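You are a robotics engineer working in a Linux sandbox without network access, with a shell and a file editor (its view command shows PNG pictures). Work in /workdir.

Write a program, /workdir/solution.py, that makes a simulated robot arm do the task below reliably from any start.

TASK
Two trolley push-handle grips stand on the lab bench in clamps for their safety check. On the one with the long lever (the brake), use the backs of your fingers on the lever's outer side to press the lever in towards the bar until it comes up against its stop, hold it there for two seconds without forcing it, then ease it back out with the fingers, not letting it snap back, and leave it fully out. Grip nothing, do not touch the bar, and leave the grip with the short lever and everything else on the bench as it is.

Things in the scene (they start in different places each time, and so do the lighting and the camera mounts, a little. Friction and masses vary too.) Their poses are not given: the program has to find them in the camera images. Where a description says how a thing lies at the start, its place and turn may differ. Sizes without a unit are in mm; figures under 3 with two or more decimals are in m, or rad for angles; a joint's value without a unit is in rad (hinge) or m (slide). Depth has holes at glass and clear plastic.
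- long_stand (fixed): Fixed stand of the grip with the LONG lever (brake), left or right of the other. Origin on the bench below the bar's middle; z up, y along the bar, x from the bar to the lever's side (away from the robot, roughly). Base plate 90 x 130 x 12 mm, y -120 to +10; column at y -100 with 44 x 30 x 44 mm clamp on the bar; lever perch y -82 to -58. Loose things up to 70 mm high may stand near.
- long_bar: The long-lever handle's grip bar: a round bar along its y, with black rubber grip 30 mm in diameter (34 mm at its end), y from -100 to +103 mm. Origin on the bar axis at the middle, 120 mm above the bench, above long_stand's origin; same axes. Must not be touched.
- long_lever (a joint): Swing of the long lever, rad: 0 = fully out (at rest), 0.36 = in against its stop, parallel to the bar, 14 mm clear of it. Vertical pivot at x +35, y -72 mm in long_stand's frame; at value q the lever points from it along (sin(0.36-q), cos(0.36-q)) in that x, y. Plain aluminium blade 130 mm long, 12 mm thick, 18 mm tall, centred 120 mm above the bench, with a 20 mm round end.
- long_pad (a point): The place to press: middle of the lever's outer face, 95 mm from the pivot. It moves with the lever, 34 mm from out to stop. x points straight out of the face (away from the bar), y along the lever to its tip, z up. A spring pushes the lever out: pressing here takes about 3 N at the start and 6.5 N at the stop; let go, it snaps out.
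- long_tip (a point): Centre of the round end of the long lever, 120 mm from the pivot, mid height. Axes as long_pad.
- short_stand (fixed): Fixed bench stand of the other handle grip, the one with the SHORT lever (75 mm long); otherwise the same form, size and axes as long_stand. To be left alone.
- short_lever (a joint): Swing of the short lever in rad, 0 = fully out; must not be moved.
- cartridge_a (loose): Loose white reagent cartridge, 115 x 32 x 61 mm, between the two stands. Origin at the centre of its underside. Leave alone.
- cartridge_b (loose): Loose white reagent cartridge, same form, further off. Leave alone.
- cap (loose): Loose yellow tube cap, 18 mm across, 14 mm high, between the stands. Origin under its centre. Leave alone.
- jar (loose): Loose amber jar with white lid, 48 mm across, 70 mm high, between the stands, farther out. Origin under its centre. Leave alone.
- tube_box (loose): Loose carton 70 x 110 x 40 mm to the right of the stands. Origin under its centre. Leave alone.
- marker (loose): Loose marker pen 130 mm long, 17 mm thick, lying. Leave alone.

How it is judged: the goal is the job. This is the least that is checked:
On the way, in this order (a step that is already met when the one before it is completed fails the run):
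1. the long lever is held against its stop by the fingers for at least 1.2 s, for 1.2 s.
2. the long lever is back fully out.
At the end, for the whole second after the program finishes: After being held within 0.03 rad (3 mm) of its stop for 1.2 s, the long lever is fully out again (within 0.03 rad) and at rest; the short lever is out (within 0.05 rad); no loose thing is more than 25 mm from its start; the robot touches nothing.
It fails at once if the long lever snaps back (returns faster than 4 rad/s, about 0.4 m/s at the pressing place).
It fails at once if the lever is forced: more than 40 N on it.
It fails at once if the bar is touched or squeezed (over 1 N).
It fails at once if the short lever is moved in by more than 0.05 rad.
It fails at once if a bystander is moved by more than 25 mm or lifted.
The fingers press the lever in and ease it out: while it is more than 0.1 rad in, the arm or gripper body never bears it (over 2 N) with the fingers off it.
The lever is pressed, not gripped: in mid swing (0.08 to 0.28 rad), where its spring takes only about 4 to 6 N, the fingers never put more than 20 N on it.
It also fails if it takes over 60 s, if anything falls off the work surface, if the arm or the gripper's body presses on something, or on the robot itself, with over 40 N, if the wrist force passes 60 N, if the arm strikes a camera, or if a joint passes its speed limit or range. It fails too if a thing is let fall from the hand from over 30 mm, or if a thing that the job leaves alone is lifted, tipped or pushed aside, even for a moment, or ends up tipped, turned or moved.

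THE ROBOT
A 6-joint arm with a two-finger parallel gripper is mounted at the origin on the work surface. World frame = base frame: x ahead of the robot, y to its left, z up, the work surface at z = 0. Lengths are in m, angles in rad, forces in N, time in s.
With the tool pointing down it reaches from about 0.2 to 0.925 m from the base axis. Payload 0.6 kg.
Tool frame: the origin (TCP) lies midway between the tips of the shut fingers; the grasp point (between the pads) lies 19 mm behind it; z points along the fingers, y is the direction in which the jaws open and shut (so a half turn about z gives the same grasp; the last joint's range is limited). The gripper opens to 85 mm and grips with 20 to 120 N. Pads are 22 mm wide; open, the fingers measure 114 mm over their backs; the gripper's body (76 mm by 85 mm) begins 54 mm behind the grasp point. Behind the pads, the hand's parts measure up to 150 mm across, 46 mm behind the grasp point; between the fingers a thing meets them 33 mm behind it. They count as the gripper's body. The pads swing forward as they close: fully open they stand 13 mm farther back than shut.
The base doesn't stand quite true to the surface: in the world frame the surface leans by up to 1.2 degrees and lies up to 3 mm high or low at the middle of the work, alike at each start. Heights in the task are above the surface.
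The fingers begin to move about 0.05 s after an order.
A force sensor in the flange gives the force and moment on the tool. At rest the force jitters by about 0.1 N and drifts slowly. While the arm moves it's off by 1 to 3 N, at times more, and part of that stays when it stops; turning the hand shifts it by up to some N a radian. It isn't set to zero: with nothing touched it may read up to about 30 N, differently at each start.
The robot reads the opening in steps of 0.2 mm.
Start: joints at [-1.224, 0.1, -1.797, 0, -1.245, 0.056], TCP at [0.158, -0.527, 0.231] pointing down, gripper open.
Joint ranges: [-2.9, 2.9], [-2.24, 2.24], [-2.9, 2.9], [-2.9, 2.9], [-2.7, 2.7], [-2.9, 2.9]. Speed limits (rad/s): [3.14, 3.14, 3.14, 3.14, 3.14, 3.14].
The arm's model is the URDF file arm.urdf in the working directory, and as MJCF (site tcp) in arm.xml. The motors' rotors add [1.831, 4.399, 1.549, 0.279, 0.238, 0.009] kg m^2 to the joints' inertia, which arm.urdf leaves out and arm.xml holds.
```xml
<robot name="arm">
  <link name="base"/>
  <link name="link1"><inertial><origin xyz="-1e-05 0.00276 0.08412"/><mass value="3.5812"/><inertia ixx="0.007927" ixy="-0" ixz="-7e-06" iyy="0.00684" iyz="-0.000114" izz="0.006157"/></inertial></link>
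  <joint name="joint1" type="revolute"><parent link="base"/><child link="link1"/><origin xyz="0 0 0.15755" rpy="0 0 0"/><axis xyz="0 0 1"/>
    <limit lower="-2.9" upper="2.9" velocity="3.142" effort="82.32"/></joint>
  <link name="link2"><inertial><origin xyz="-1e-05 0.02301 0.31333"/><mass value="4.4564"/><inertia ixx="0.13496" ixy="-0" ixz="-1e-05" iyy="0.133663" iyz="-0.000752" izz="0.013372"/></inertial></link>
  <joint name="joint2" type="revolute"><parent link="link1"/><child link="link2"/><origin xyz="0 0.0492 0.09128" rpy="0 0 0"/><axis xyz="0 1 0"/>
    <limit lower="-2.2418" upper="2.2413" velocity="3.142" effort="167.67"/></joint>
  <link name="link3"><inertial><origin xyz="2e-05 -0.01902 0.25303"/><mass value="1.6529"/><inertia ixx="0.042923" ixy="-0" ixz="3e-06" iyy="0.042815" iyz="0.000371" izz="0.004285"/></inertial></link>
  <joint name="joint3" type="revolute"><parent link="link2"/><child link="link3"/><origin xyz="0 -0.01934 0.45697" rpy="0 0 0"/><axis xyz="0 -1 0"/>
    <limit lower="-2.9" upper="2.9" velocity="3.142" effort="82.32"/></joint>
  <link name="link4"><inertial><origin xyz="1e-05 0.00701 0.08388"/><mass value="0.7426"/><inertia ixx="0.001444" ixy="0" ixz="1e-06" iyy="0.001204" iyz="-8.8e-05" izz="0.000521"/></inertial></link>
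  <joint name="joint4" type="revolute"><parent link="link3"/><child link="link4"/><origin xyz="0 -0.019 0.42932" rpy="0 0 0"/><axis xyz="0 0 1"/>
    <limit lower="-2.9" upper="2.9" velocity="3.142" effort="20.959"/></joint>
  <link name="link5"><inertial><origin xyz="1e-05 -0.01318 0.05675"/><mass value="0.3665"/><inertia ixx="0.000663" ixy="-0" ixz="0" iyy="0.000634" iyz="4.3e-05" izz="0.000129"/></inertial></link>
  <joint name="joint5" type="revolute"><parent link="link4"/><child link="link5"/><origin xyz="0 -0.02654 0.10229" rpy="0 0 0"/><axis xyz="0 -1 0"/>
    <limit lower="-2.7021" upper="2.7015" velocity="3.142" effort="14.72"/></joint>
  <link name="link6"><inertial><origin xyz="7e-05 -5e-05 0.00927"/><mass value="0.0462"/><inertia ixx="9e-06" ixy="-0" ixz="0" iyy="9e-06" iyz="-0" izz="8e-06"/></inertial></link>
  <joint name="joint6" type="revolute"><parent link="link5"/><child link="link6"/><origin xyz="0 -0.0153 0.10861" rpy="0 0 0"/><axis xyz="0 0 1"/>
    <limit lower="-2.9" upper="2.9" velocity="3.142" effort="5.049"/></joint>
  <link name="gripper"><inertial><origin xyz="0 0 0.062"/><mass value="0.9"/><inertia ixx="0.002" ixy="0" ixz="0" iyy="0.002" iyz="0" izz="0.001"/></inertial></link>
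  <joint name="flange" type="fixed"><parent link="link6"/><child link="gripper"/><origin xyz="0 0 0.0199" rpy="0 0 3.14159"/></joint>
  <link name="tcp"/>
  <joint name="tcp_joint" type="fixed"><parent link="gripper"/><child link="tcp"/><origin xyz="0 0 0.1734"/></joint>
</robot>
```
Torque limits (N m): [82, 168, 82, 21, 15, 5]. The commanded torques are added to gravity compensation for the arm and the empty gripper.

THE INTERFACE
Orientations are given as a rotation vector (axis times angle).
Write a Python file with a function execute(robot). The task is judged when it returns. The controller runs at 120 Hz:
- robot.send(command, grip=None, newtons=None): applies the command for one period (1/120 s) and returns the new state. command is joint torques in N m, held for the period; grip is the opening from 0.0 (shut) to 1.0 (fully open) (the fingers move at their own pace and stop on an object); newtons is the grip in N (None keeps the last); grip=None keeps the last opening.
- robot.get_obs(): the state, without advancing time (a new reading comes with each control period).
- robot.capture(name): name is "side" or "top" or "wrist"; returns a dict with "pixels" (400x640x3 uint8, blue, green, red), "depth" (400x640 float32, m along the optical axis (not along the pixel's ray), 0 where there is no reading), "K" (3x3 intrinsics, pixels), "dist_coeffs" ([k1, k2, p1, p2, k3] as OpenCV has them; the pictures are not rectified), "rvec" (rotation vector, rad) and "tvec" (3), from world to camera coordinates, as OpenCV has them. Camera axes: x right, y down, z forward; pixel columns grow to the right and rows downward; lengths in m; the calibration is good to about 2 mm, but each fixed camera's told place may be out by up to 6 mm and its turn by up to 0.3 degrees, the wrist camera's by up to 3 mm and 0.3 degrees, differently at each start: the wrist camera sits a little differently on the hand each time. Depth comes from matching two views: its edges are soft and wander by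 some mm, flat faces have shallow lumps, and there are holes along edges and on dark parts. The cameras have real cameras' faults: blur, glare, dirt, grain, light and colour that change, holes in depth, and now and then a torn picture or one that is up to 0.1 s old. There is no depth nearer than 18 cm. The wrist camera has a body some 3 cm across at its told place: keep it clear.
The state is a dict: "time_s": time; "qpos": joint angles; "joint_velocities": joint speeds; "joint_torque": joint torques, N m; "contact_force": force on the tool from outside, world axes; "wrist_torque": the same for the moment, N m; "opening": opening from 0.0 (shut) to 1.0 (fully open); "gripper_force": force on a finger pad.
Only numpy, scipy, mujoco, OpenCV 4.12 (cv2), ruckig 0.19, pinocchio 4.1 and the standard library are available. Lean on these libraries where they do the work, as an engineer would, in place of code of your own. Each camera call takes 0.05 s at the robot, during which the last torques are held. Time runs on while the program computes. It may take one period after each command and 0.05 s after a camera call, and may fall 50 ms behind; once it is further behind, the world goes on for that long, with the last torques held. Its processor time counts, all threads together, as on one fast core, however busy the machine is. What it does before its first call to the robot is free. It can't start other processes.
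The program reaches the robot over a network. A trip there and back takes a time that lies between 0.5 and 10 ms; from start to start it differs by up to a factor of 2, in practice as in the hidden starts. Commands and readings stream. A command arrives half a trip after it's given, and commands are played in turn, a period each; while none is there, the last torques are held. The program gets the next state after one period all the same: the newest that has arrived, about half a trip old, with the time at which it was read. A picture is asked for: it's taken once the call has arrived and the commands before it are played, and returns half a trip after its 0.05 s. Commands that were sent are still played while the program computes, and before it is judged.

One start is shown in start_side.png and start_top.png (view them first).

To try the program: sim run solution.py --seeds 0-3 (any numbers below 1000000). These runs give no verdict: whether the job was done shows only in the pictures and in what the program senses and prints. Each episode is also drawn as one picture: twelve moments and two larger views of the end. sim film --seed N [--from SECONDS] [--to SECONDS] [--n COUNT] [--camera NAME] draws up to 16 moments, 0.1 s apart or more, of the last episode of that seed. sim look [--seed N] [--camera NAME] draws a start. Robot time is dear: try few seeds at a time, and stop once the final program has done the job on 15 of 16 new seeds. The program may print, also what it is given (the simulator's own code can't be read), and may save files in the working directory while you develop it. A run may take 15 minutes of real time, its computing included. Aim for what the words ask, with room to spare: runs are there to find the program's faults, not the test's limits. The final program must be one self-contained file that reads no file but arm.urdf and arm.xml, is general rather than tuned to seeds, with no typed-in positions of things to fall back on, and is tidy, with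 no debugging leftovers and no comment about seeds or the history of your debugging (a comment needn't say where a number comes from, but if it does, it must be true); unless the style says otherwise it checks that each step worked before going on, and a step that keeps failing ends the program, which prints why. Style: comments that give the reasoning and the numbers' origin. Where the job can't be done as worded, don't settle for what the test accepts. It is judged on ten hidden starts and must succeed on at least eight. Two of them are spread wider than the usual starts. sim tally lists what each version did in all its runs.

View /workdir/start_side.png

View /workdir/start_top.png

```bash
cd /workdir; ls -la; cat arm.xml; sim --help; nproc; python -V
```

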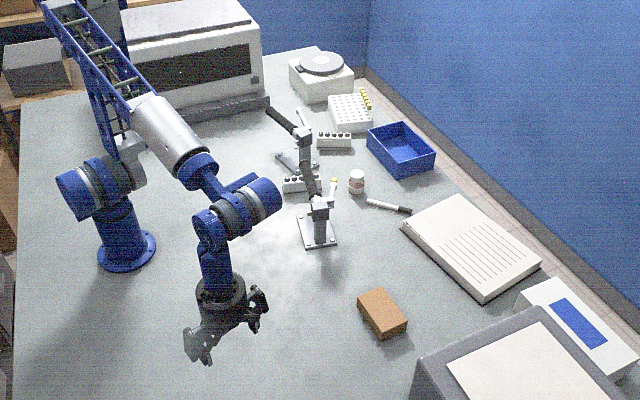

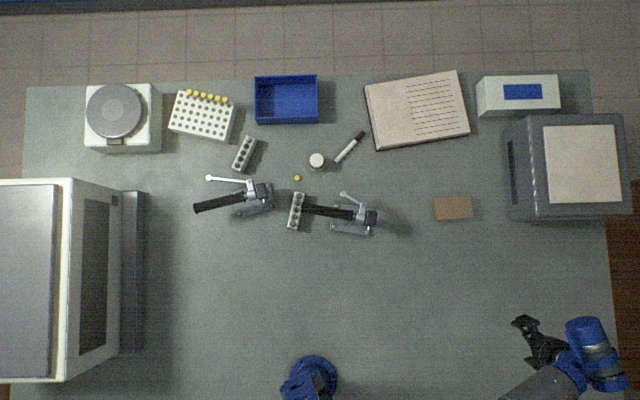

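```text
total 1016
drwxr-xr-x  3 agent agent   4096 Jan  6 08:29 .
drwxr-xr-x 23 root  root    4096 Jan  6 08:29 ..
-rw-r--r--  1 agent agent   3026 Jan  1  1970 arm.urdf
-rw-r--r--  1 agent agent   2065 Jan  1  1970 arm.xml
drwxr-xr-x  2 agent agent   4096 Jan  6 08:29 pics
-rw-r--r--  1 agent agent 580352 Jan  1  1970 start_side.png
-rw-r--r--  1 agent agent 435888 Jan  1  1970 start_top.png
<mujoco model="arm">
  <compiler angle="radian" eulerseq="XYZ"/>
  <worldbody>
    <body name="link1" pos="0 0 0.15755" euler="0 0 0">
      <joint name="joint1" axis="0 0 1" range="-2.9 2.9" armature="1.83"/>
      <inertial pos="-1e-05 0.00276 0.08412" mass="3.5812" fullinertia="0.007927 0.00684 0.006157 -0 -7e-06 -0.000114"/>
      <body name="link2" pos="0 0.0492 0.09128" euler="0 0 0">
        <joint name="joint2" axis="0 1 0" range="-2.2418 2.2413" armature="4.4"/>
        <inertial pos="-1e-05 0.02301 0.31333" mass="4.4564" fullinertia="0.13496 0.133663 0.013372 -0 -1e-05 -0.000752"/>
        <body name="link3" pos="0 -0.01934 0.45697" euler="0 0 0">
          <joint name="joint3" axis="0 -1 0" range="-2.9 2.9" armature="1.55"/>
          <inertial pos="2e-05 -0.01902 0.25303" mass="1.6529" fullinertia="0.042923 0.042815 0.004285 -0 3e-06 0.000371"/>
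          <body name="link4" pos="0 -0.019 0.42932" euler="0 0 0">
            <joint name="joint4" axis="0 0 1" range="-2.9 2.9" armature="0.279"/>
            <inertial pos="1e-05 0.00701 0.08388" mass="0.7426" fullinertia="0.001444 0.001204 0.000521 0 1e-06 -8.8e-05"/>
            <body name="link5" pos="0 -0.02654 0.10229" euler="0 0 0">
              <joint name="joint5" axis="0 -1 0" range="-2.7021 2.7015" armature="0.238"/>
              <inertial pos="1e-05 -0.01318 0.05675" mass="0.3665" fullinertia="0.000663 0.000634 0.000129 -0 0 4.3e-05"/>
              <body name="link6" pos="0 -0.0153 0.10861" euler="0 0 0">
                <joint name="joint6" axis="0 0 1" range="-2.9 2.9" armature="0.00859"/>
                <inertial pos="7e-05 -5e-05 0.00927" mass="0.0462" fullinertia="9e-06 9e-06 8e-06 -0 0 -0"/>
                <body name="gripper" pos="0 0 0.0199" euler="0 0 3.14159">
                  <inertial pos="0 0 0.062" mass="0.9" diaginertia="0.002 0.002 0.001"/>
                  <site name="tcp" pos="0 0 0.1734"/>
                </body>
              </body>
            </body>
          </body>
        </body>
      </body>
    </body>
  </worldbody>
</mujoco>usage: sim [-h] {run,look,film,tally} ...

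positional arguments:
  {run,look,film,tally}

options:
  -h, --help            show this help message and exit
4
Python 3.13.15
```

```bash
cd /workdir; for c in run look film tally; do sim $c --help; done; sim look --seed 1 --camera top; sim look --seed 2 --camera top;sim look --seed 2 --camera wrist; ls pics
```

```text
usage: sim run [-h] [--seeds SEEDS] [--film] program

positional arguments:
  program

options:
  -h, --help     show this help message and exit
  --seeds SEEDS
  --film
usage: sim look [-h] [--seed SEED] [--camera CAMERA]

options:
  -h, --help       show this help message and exit
  --seed SEED
  --camera CAMERA
usage: sim film [-h] [--seed SEED] [--from START] [--to STOP] [--n N]
                [--camera CAMERA]

options:
  -h, --help       show this help message and exit
  --seed SEED
  --from START
  --to STOP
  --n N
  --camera CAMERA
usage: sim tally [-h] [program]

positional arguments:
  program

options:
  -h, --help  show this help message and exit
picture: /workdir/pics/look_1.png
picture: /workdir/pics/look_2.png
picture: /workdir/pics/look_3.png
look_1.png
look_2.png
look_3.png
```

View /workdir/pics/look_1.png

View /workdir/pics/look_2.png

View /workdir/pics/look_3.png

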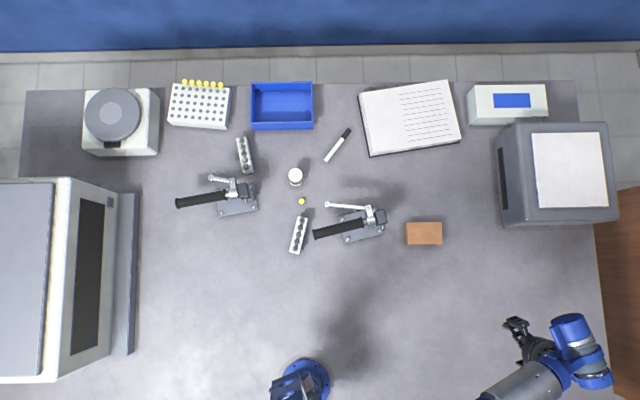

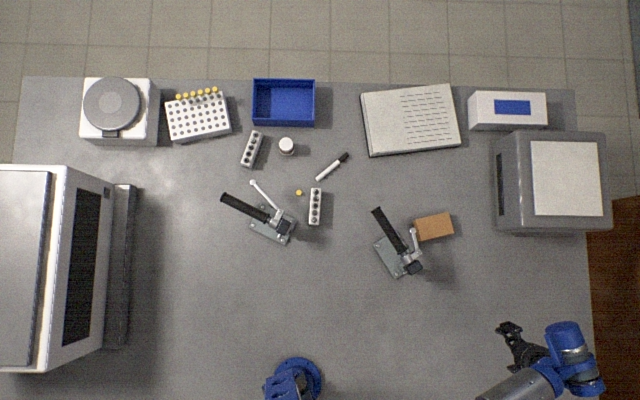

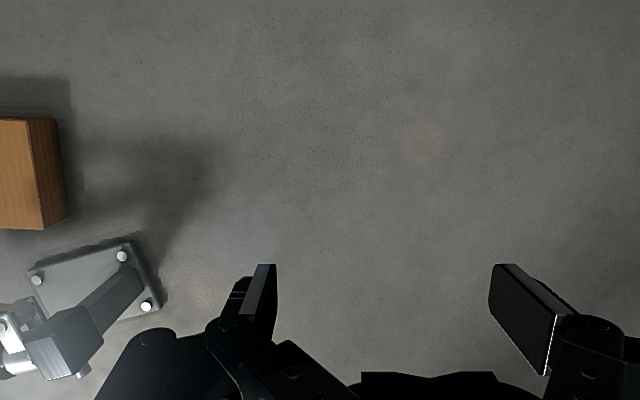

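```bash
mkdir -p /workdir/dev && cd /workdir && cat > dev/arm.py <<'E'
import numpy as np, cv2, mujoco
from scipy.spatial.transform import Rotation
from ruckig import Ruckig, InputParameter, Trajectory
DT=1/120
class Arm:
    def __init__(s,robot):
        s.r=robot; s.m=mujoco.MjModel.from_xml_path('arm.xml'); s.d=mujoco.MjData(s.m)
        s.obs=robot.get_obs(); s.q=np.array(s.obs['qpos']); s.I=np.zeros(6); s.log=[]; s.grip=None
    def fk(s,q):
        s.d.qpos[:]=q; mujoco.mj_kinematics(s.m,s.d); mujoco.mj_comPos(s.m,s.d)
        return s.d.site_xpos[0].copy(), s.d.site_xmat[0].reshape(3,3).copy()
    def ik(s,p,R,q):
        q=q.copy(); J=np.zeros((6,6))
        for _ in range(100):
            pp,RR=s.fk(q); e=np.r_[p-pp,Rotation.from_matrix(R@RR.T).as_rotvec()]
            if np.abs(e).max()<1e-6: break
            mujoco.mj_jacSite(s.m,s.d,J[:3],J[3:],0)
            dq=np.linalg.solve(J.T@J+1e-6*np.eye(6),J.T@e); q+=dq*min(1,.3/np.abs(dq).max())
        return q
    def step(s,q,v=np.zeros(6),a=np.zeros(6)):
        KP=np.array([1500,2500,1200,250,200,12.]); KD=np.array([110,190,75,12,10,.45])
        qm=np.array(s.obs['qpos']); vm=np.array(s.obs['joint_velocities'])
        s.fk(qm); mujoco.mj_crb(s.m,s.d); Ma=np.zeros(6); mujoco.mj_mulM(s.m,s.d,Ma,a)
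        e=q-qm
        s.I=np.clip(s.I+4*KP*e*DT,-np.array([10,15,10,3,3,1.]),np.array([10,15,10,3,3,1.]))
        tau=Ma+KP*e+KD*(v-vm)+s.I
        s.obs=s.r.send(tau,grip=s.grip); s.q=q
        o=s.obs; s.log.append(np.r_[o['time_s'],q,o['qpos'],o['joint_velocities'],tau,o['contact_force'],o['wrist_torque'],o['opening'],o['joint_torque']])
    def move(s,q,vm=1.0,am=2.5):
        i=InputParameter(6); i.current_position=s.q; i.target_position=q; i.max_velocity=[vm]*6; i.max_acceleration=[am]*6; i.max_jerk=[15]*6
        t=Trajectory(6); Ruckig(6).calculate(i,t)
        for k in np.arange(DT,t.duration+DT,DT): s.step(*map(np.array,t.at_time(min(k,t.duration))))
    def wait(s,T):
        for _ in range(int(T/DT)): s.step(s.q)
E
cat dev/arm.py > dev/p1.py; cat >> dev/p1.py <<'E'
import pickle,time
def execute(robot):
    A=Arm(robot); D={}
    D['top']=[robot.capture('top') for _ in range(3)]; D['side']=[robot.capture('side') for _ in range(2)]
    A.wait(.2); w=robot.capture('wrist'); p,R=A.fk(A.obs['qpos'])
    Rc=cv2.Rodrigues(np.array(w['rvec']))[0]; c=-Rc.T@np.array(w['tvec']).ravel()
    print(p,R,'cam in tool',R.T@(c-p),R.T@Rc.T,w['K'],w['dist_coeffs'],sep='\n')
    A.grip=0.0; D['w']=[]
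    for y in (-.15,.2):
        Rt=np.array([[1,0,0],[0,-1,0],[0,0,-1.]]) if R[0,0]>0 else np.array([[-1,0,0],[0,1,0],[0,0,-1.]])
        q0=A.q.copy(); q0[0]=np.arctan2(y,.45); q0[5]=0
        Rt=Rotation.from_rotvec([0,0,np.arctan2(y,.45)]).as_matrix()@A.fk([0,.1,-1.797,0,-1.245,0])[1]
        q=A.ik(np.array([.42,y,.28]),Rt,q0); print(q,Rt)
        A.move(q); A.wait(.5); D['w'].append((A.obs['qpos'],robot.capture('wrist'))); A.wait(.2)
    D['side2']=robot.capture('side')
    D['log']=np.array(A.log)
    pickle.dump(D,open('dev/d_%d.pkl'%(time.time()*1000%1e9),'wb'))
E
sim run dev/p1.py --seeds 1-2; ls dev pics
```

```text
seed 1: ran (6.25 s)
  peaks (forces smoothed over 0.04 s; joint_speed as a share of its limit): {'wrist_N': 1.29, 'joint_speed': 0.32}
  printed:
    [ 0.15752315 -0.52627059  0.23036335]
    [[ 2.86713414e-01 -9.58016228e-01 -5.69709543e-04]
     [-9.58014535e-01 -2.86713978e-01  1.80164326e-03]
     [-1.88934717e-03  2.92347328e-05 -9.99998215e-01]]
    cam in tool
    [ 0.07082603 -0.02411947 -0.14383053]
    [[-7.56680869e-04 -9.62088307e-01 -2.72737083e-01]
     [ 9.99999559e-01 -8.79712443e-04  3.28816747e-04]
     [-5.56280953e-04 -2.72736714e-01  9.62088549e-01]]
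    [[363.04166667   0.         321.50833333]
     [  0.         362.58333333 200.83333333]
     [  0.           0.           1.        ]]
    [-5.357e-02  5.939e-02 -7.800e-04 -1.000e-05 -2.017e-02]
    [-2.73516626e-01 -1.61161747e-01 -1.95572722e+00  2.01405019e-05
     -1.34743405e+00  4.82294637e-02] [[ 9.48684058e-01 -3.16225249e-01 -3.86442725e-04]
     [-3.16225222e-01 -9.48684137e-01  1.28814242e-04]
     [-4.07346399e-04 -1.08093025e-09 -9.99999917e-01]]
    [ 5.11040690e-01 -1.17201424e-01 -1.91714468e+00  3.87638725e-05
     -1.34205499e+00  9.28075631e-02] [[ 9.13810395e-01  4.06140891e-01 -3.72237844e-04]
     [ 4.06140857e-01 -9.13810471e-01 -1.65439042e-04]
     [-4.07346399e-04 -1.08093025e-09 -9.99999917e-01]]
seed 2: ran (6.26 s)
  peaks (forces smoothed over 0.04 s; joint_speed as a share of its limit): {'wrist_N': 1.29, 'joint_speed': 0.32}
  printed:
    [ 0.15751138 -0.52627568  0.23035404]
    [[ 2.86683748e-01 -9.58025101e-01 -5.77647307e-04]
     [-9.58023387e-01 -2.86684328e-01  1.81255881e-03]
     [-1.90207927e-03  3.37684747e-05 -9.99998190e-01]]
    cam in tool
    [ 0.07082418 -0.02413473 -0.14383818]
    [[-7.26055529e-04 -9.62091859e-01 -2.72724638e-01]
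     [ 9.99999584e-01 -8.49035036e-04  3.32916269e-04]
     [-5.51848805e-04 -2.72724282e-01  9.62092075e-01]]
    [[363.04166667   0.         321.50833333]
     [  0.         362.58333333 200.83333333]
     [  0.           0.           1.        ]]
    [-5.357e-02  5.939e-02 -7.800e-04 -1.000e-05 -2.017e-02]
    [-2.73516626e-01 -1.61161747e-01 -1.95572722e+00  2.01405018e-05
     -1.34743405e+00  4.82294637e-02] [[ 9.48684058e-01 -3.16225249e-01 -3.86442725e-04]
     [-3.16225222e-01 -9.48684137e-01  1.28814242e-04]
     [-4.07346399e-04 -1.08093025e-09 -9.99999917e-01]]
    [ 5.11040690e-01 -1.17201424e-01 -1.91714468e+00  3.87638725e-05
     -1.34205499e+00  9.28075631e-02] [[ 9.13810395e-01  4.06140891e-01 -3.72237844e-04]
     [ 4.06140857e-01 -9.13810471e-01 -1.65439042e-04]
     [-4.07346399e-04 -1.08093025e-09 -9.99999917e-01]]
seed 1 drawn, picture: /workdir/pics/film_2_1.png
seed 2 drawn, picture: /workdir/pics/film_2_2.png
2 run
dev:
arm.py
d_224389847.pkl
d_224390785.pkl
p1.py

pics:
film_2_1.png
film_2_2.png
look_1.png
look_2.png
look_3.png
```

```bash
cd /workdir; cat > dev/v.py <<'E'
import pickle,glob,numpy as np,cv2
def hm(c):
    K=np.array(c['K']);u,v=np.meshgrid(np.arange(640.),np.arange(400.))
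    n=cv2.undistortPoints(np.stack([u,v],-1).reshape(-1,1,2),K,np.array(c['dist_coeffs'])).reshape(400,640,2)
    P=np.dstack([n,np.ones((400,640))])*c['depth'][...,None]
    R=cv2.Rodrigues(np.array(c['rvec']))[0]
    return (P-np.array(c['tvec']).ravel())@R
def col(c):
    z=hm(c)[...,2]; im=cv2.applyColorMap(np.clip((z+.01)/.17*255,0,255).astype(np.uint8),cv2.COLORMAP_TURBO); im[c['depth']==0]=0; return im
if __name__=='__main__':
  for i,f in enumerate(sorted(glob.glob('dev/d_*.pkl'))):
    D=pickle.load(open(f,'rb'))
    cs=[D['top'][0],D['w'][0][1],D['w'][1][1],D['side2']]
    for c in cs:
        R=cv2.Rodrigues(np.array(c['rvec']))[0]; print(-R.T@np.array(c['tvec']).ravel(),c['K'][0][0])
    cv2.imwrite(f'dev/o{i}.png',np.vstack([np.hstack([c['pixels'],col(c)]) for c in cs]))
    L=D['log']; np.set_printoptions(precision=4,suppress=True,linewidth=200)
    if i==0:
      for r in L[::15]: print(r[0].round(2),(r[1:7]-r[7:13])*1000,r[19:25].round(1),r[25:28].round(1),r[31])
E
python dev/v.py
```

View /workdir/dev/o0.png

View /workdir/dev/o1.png

View /workdir/pics/film_2_1.png

```text
[ 0.36207414 -0.05028708  1.24409464] 388.57
[ 0.49483977 -0.14937657  0.42380649] 363.0416666666667
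[0.47491394 0.25097309 0.42380379] 363.0416666666667
[ 0.09592898 -1.01839895  0.97528429] 489.59
0.27 [ 0.0167  0.0061  0.0008 -0.0028  0.0087  0.0039] [ 0.  -0.1  0.1  0.  -0.  -0. ] [  2.4 -16.9  -7.6] 1.0003981264637
0.39 [-0.0015  0.009   0.0176 -0.0054  0.0227  0.0284] [ 0.1 -0.1  0.1  0.   0.   0. ] [  2.5 -17.   -7.7] 1.0003981264637
0.57 [ 0.154  -0.1566 -0.1397  0.0079 -0.2007 -0.2262] [ 4.  -7.7 -2.7  0.1 -0.5 -0. ] [  2.7 -17.4  -7.2] 0.9942857142857142
0.69 [-1.5232  0.8637  0.4242  0.0264  0.0698 -0.8927] [ 8.1 -7.3 -0.6  0.3 -0.1 -0. ] [  0.9 -17.3  -9.4] 0.8027634660421546
0.82 [-4.4732  1.2348  0.5642  0.0418  0.2255 -1.6044] [ 7.7 -3.2 -1.   0.3 -0.2 -0. ] [  1.4 -15.9  -8.7] 0.5888290398126463
0.94 [-7.0626  1.3381  0.6879  0.006   0.2141 -2.2877] [ 6.5 -3.3 -1.3  0.2 -0.3 -0.1] [  1.4 -15.9  -7.9] 0.36063231850117095
1.07 [-8.2219  1.4805  0.7444 -0.0441  0.2507 -2.9814] [ 1.7 -3.  -1.4  0.  -0.3 -0.1] [  1.8 -16.9  -7.6] 0.12836065573770492
1.19 [-8.1456  1.5835  0.8359 -0.0267  0.438  -2.3211] [ 1.6 -2.9 -1.4 -0.  -0.3 -0.1] [  2.9 -16.3  -8.5] 0.0
1.32 [-8.186   1.708   0.9384 -0.0382  0.5711 -1.1222] [ 1.6 -2.7 -1.2  0.  -0.2 -0.1] [  3.9 -16.4  -5.7] 0.0
1.44 [-8.2338  1.7138  0.9663 -0.0323  0.5812 -0.5732] [ 1.4 -2.6 -1.3  0.  -0.3 -0.1] [  7.1 -14.8  -9.2] 0.0
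1.57 [-7.5795  1.7403  0.9906 -0.0656  0.6323 -0.3612] [-2.4 -2.8 -1.3 -0.2 -0.3 -0.1] [  4.1 -13.7  -8.5] 0.0
1.69 [-5.1649  1.7544  1.0547 -0.0752  0.7943 -0.2506] [-4.5 -2.6 -1.1 -0.3 -0.2 -0.1] [  4.4 -13.9  -7.6] 0.0
1.82 [-2.5386  1.7495  1.1262 -0.0788  0.8836 -0.1043] [-4.7  0.1 -1.2 -0.3 -0.2 -0.1] [  4.1 -12.9  -6.8] 0.0
1.94 [-0.4851  0.448   0.6062 -0.0854  0.6442  0.0004] [-1.8  4.4  1.6 -0.2  0.2 -0.1] [  4.7 -13.   -7.7] 0.0
2.07 [-0.1641  0.0291  0.0667 -0.0406  0.0833  0.0975] [ 1.  -1.9 -0.9 -0.1 -0.2 -0.1] [  4.1 -14.1  -7.2] 0.0
2.19 [-0.2379  0.149   0.1083 -0.0481  0.1149  0.1331] [ 0.8 -2.  -0.8 -0.1 -0.1 -0.1] [  4.1 -14.1  -7.4] 0.0
2.32 [-0.2367  0.1385  0.1089 -0.0583  0.1193  0.1244] [ 0.7 -1.7 -0.8 -0.1 -0.1 -0.1] [  4.3 -14.   -7.4] 0.0
2.44 [-0.219   0.147   0.1036 -0.0427  0.1     0.1072] [ 0.3 -1.6 -0.7 -0.1 -0.1 -0.1] [  4.1 -13.9  -7.4] 0.0
2.62 [-0.234   0.1545  0.1119 -0.054   0.0946  0.1306] [ 0.4 -1.4 -0.6 -0.1 -0.1 -0.1] [  4.1 -14.   -7.6] 0.0
2.75 [-0.219   0.1379  0.1152 -0.0547  0.0915  0.1465] [ 0.2 -0.9 -0.6 -0.1 -0.1 -0.1] [  4.3 -14.1  -7.5] 0.0
2.88 [-0.2356  0.5546  0.5864 -0.0285  0.3998  1.3565] [ 4.3  3.7  1.4  0.   0.  -0. ] [  3.7 -14.4  -7.6] 0.0
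3.0 [-2.2937  0.7613  0.6599 -0.0024  0.8719  5.7999] [7.2 2.3 0.9 0.1 0.2 0. ] [  2.5 -15.9  -8. ] 0.0
3.12 [-4.9634  0.3259  0.1646 -0.0154  0.5163  8.3283] [7.6 1.8 0.6 0.1 0.1 0.1] [  3.9 -15.9  -6.9] 0.0
3.25 [-7.459  -0.0712 -0.1341 -0.0046  0.0578  4.5129] [5.4 1.8 0.9 0.  0.1 0.1] [  5.2 -13.4  -9.1] 0.0
3.38 [-8.1063 -0.2144 -0.2409 -0.0344 -0.1002  2.1852] [ 1.9  1.9  0.7 -0.1  0.1  0.1] [  4.  -14.6  -8.6] 0.0
3.5 [-8.111  -0.267  -0.2182 -0.0334 -0.0531  0.9957] [ 2.   1.9  0.8 -0.1  0.   0.1] [  3.4 -12.8  -8.5] 0.0
3.62 [-8.1045 -0.2865 -0.2346 -0.043  -0.045   0.402 ] [-0.1  2.1  0.9 -0.2  0.1  0.1] [  4.5 -12.9 -10.1] 0.0
3.75 [-6.4125 -0.3088 -0.2193 -0.072   0.0369 -0.0636] [-4.2  2.2  0.9 -0.3  0.1  0.1] [  5.5 -11.   -8.1] 0.0
3.88 [-3.7829 -0.2671 -0.1274 -0.0604  0.1784 -0.2029] [-4.3  2.   1.  -0.4  0.1  0.1] [  2.4 -11.1  -8.8] 0.0
4.0 [-1.3257 -0.2145 -0.1694 -0.0639  0.1918 -0.2046] [-3.7  2.5  1.  -0.3  0.1  0.1] [  2.4 -11.2  -8.6] 0.0
4.12 [-0.1649  0.0285  0.0432 -0.022   0.1271  0.0085] [ 0.7  1.   0.4 -0.1  0.1  0.1] [  3.3 -12.   -8.5] 0.0
4.25 [-0.2883  0.0372  0.0292 -0.032   0.1074 -0.1015] [ 1.   2.1  0.9 -0.1  0.2  0.1] [  3.3 -12.1  -8.4] 0.0
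4.38 [-0.28   -0.03    0.0181 -0.0267  0.0262 -0.0815] [ 0.6  2.1  0.8 -0.2  0.2  0.1] [  3.2 -11.8  -8.5] 0.0
4.5 [-0.293  -0.0287  0.0343 -0.0347  0.0104 -0.0854] [ 0.3  2.1  1.  -0.2  0.1  0.1] [  3.2 -11.9  -8.2] 0.0
4.62 [-0.2824 -0.0363 -0.0095 -0.0226  0.0111 -0.1095] [ 0.2  1.8  0.8 -0.1  0.2  0.1] [  3.2 -12.1  -8.5] 0.0
4.8 [-0.2904 -0.0455 -0.0311 -0.016   0.0026 -0.1066] [ 0.2  2.1  0.7 -0.1  0.2  0.1] [  3.2 -11.8  -8.3] 0.0
[ 0.3735 -0.0334  1.2497] 388.57
[ 0.4948 -0.1494  0.4238] 363.0416666666667
[0.4749 0.251  0.4238] 363.0416666666667
[ 0.092  -1.0148  0.9971] 489.59
```

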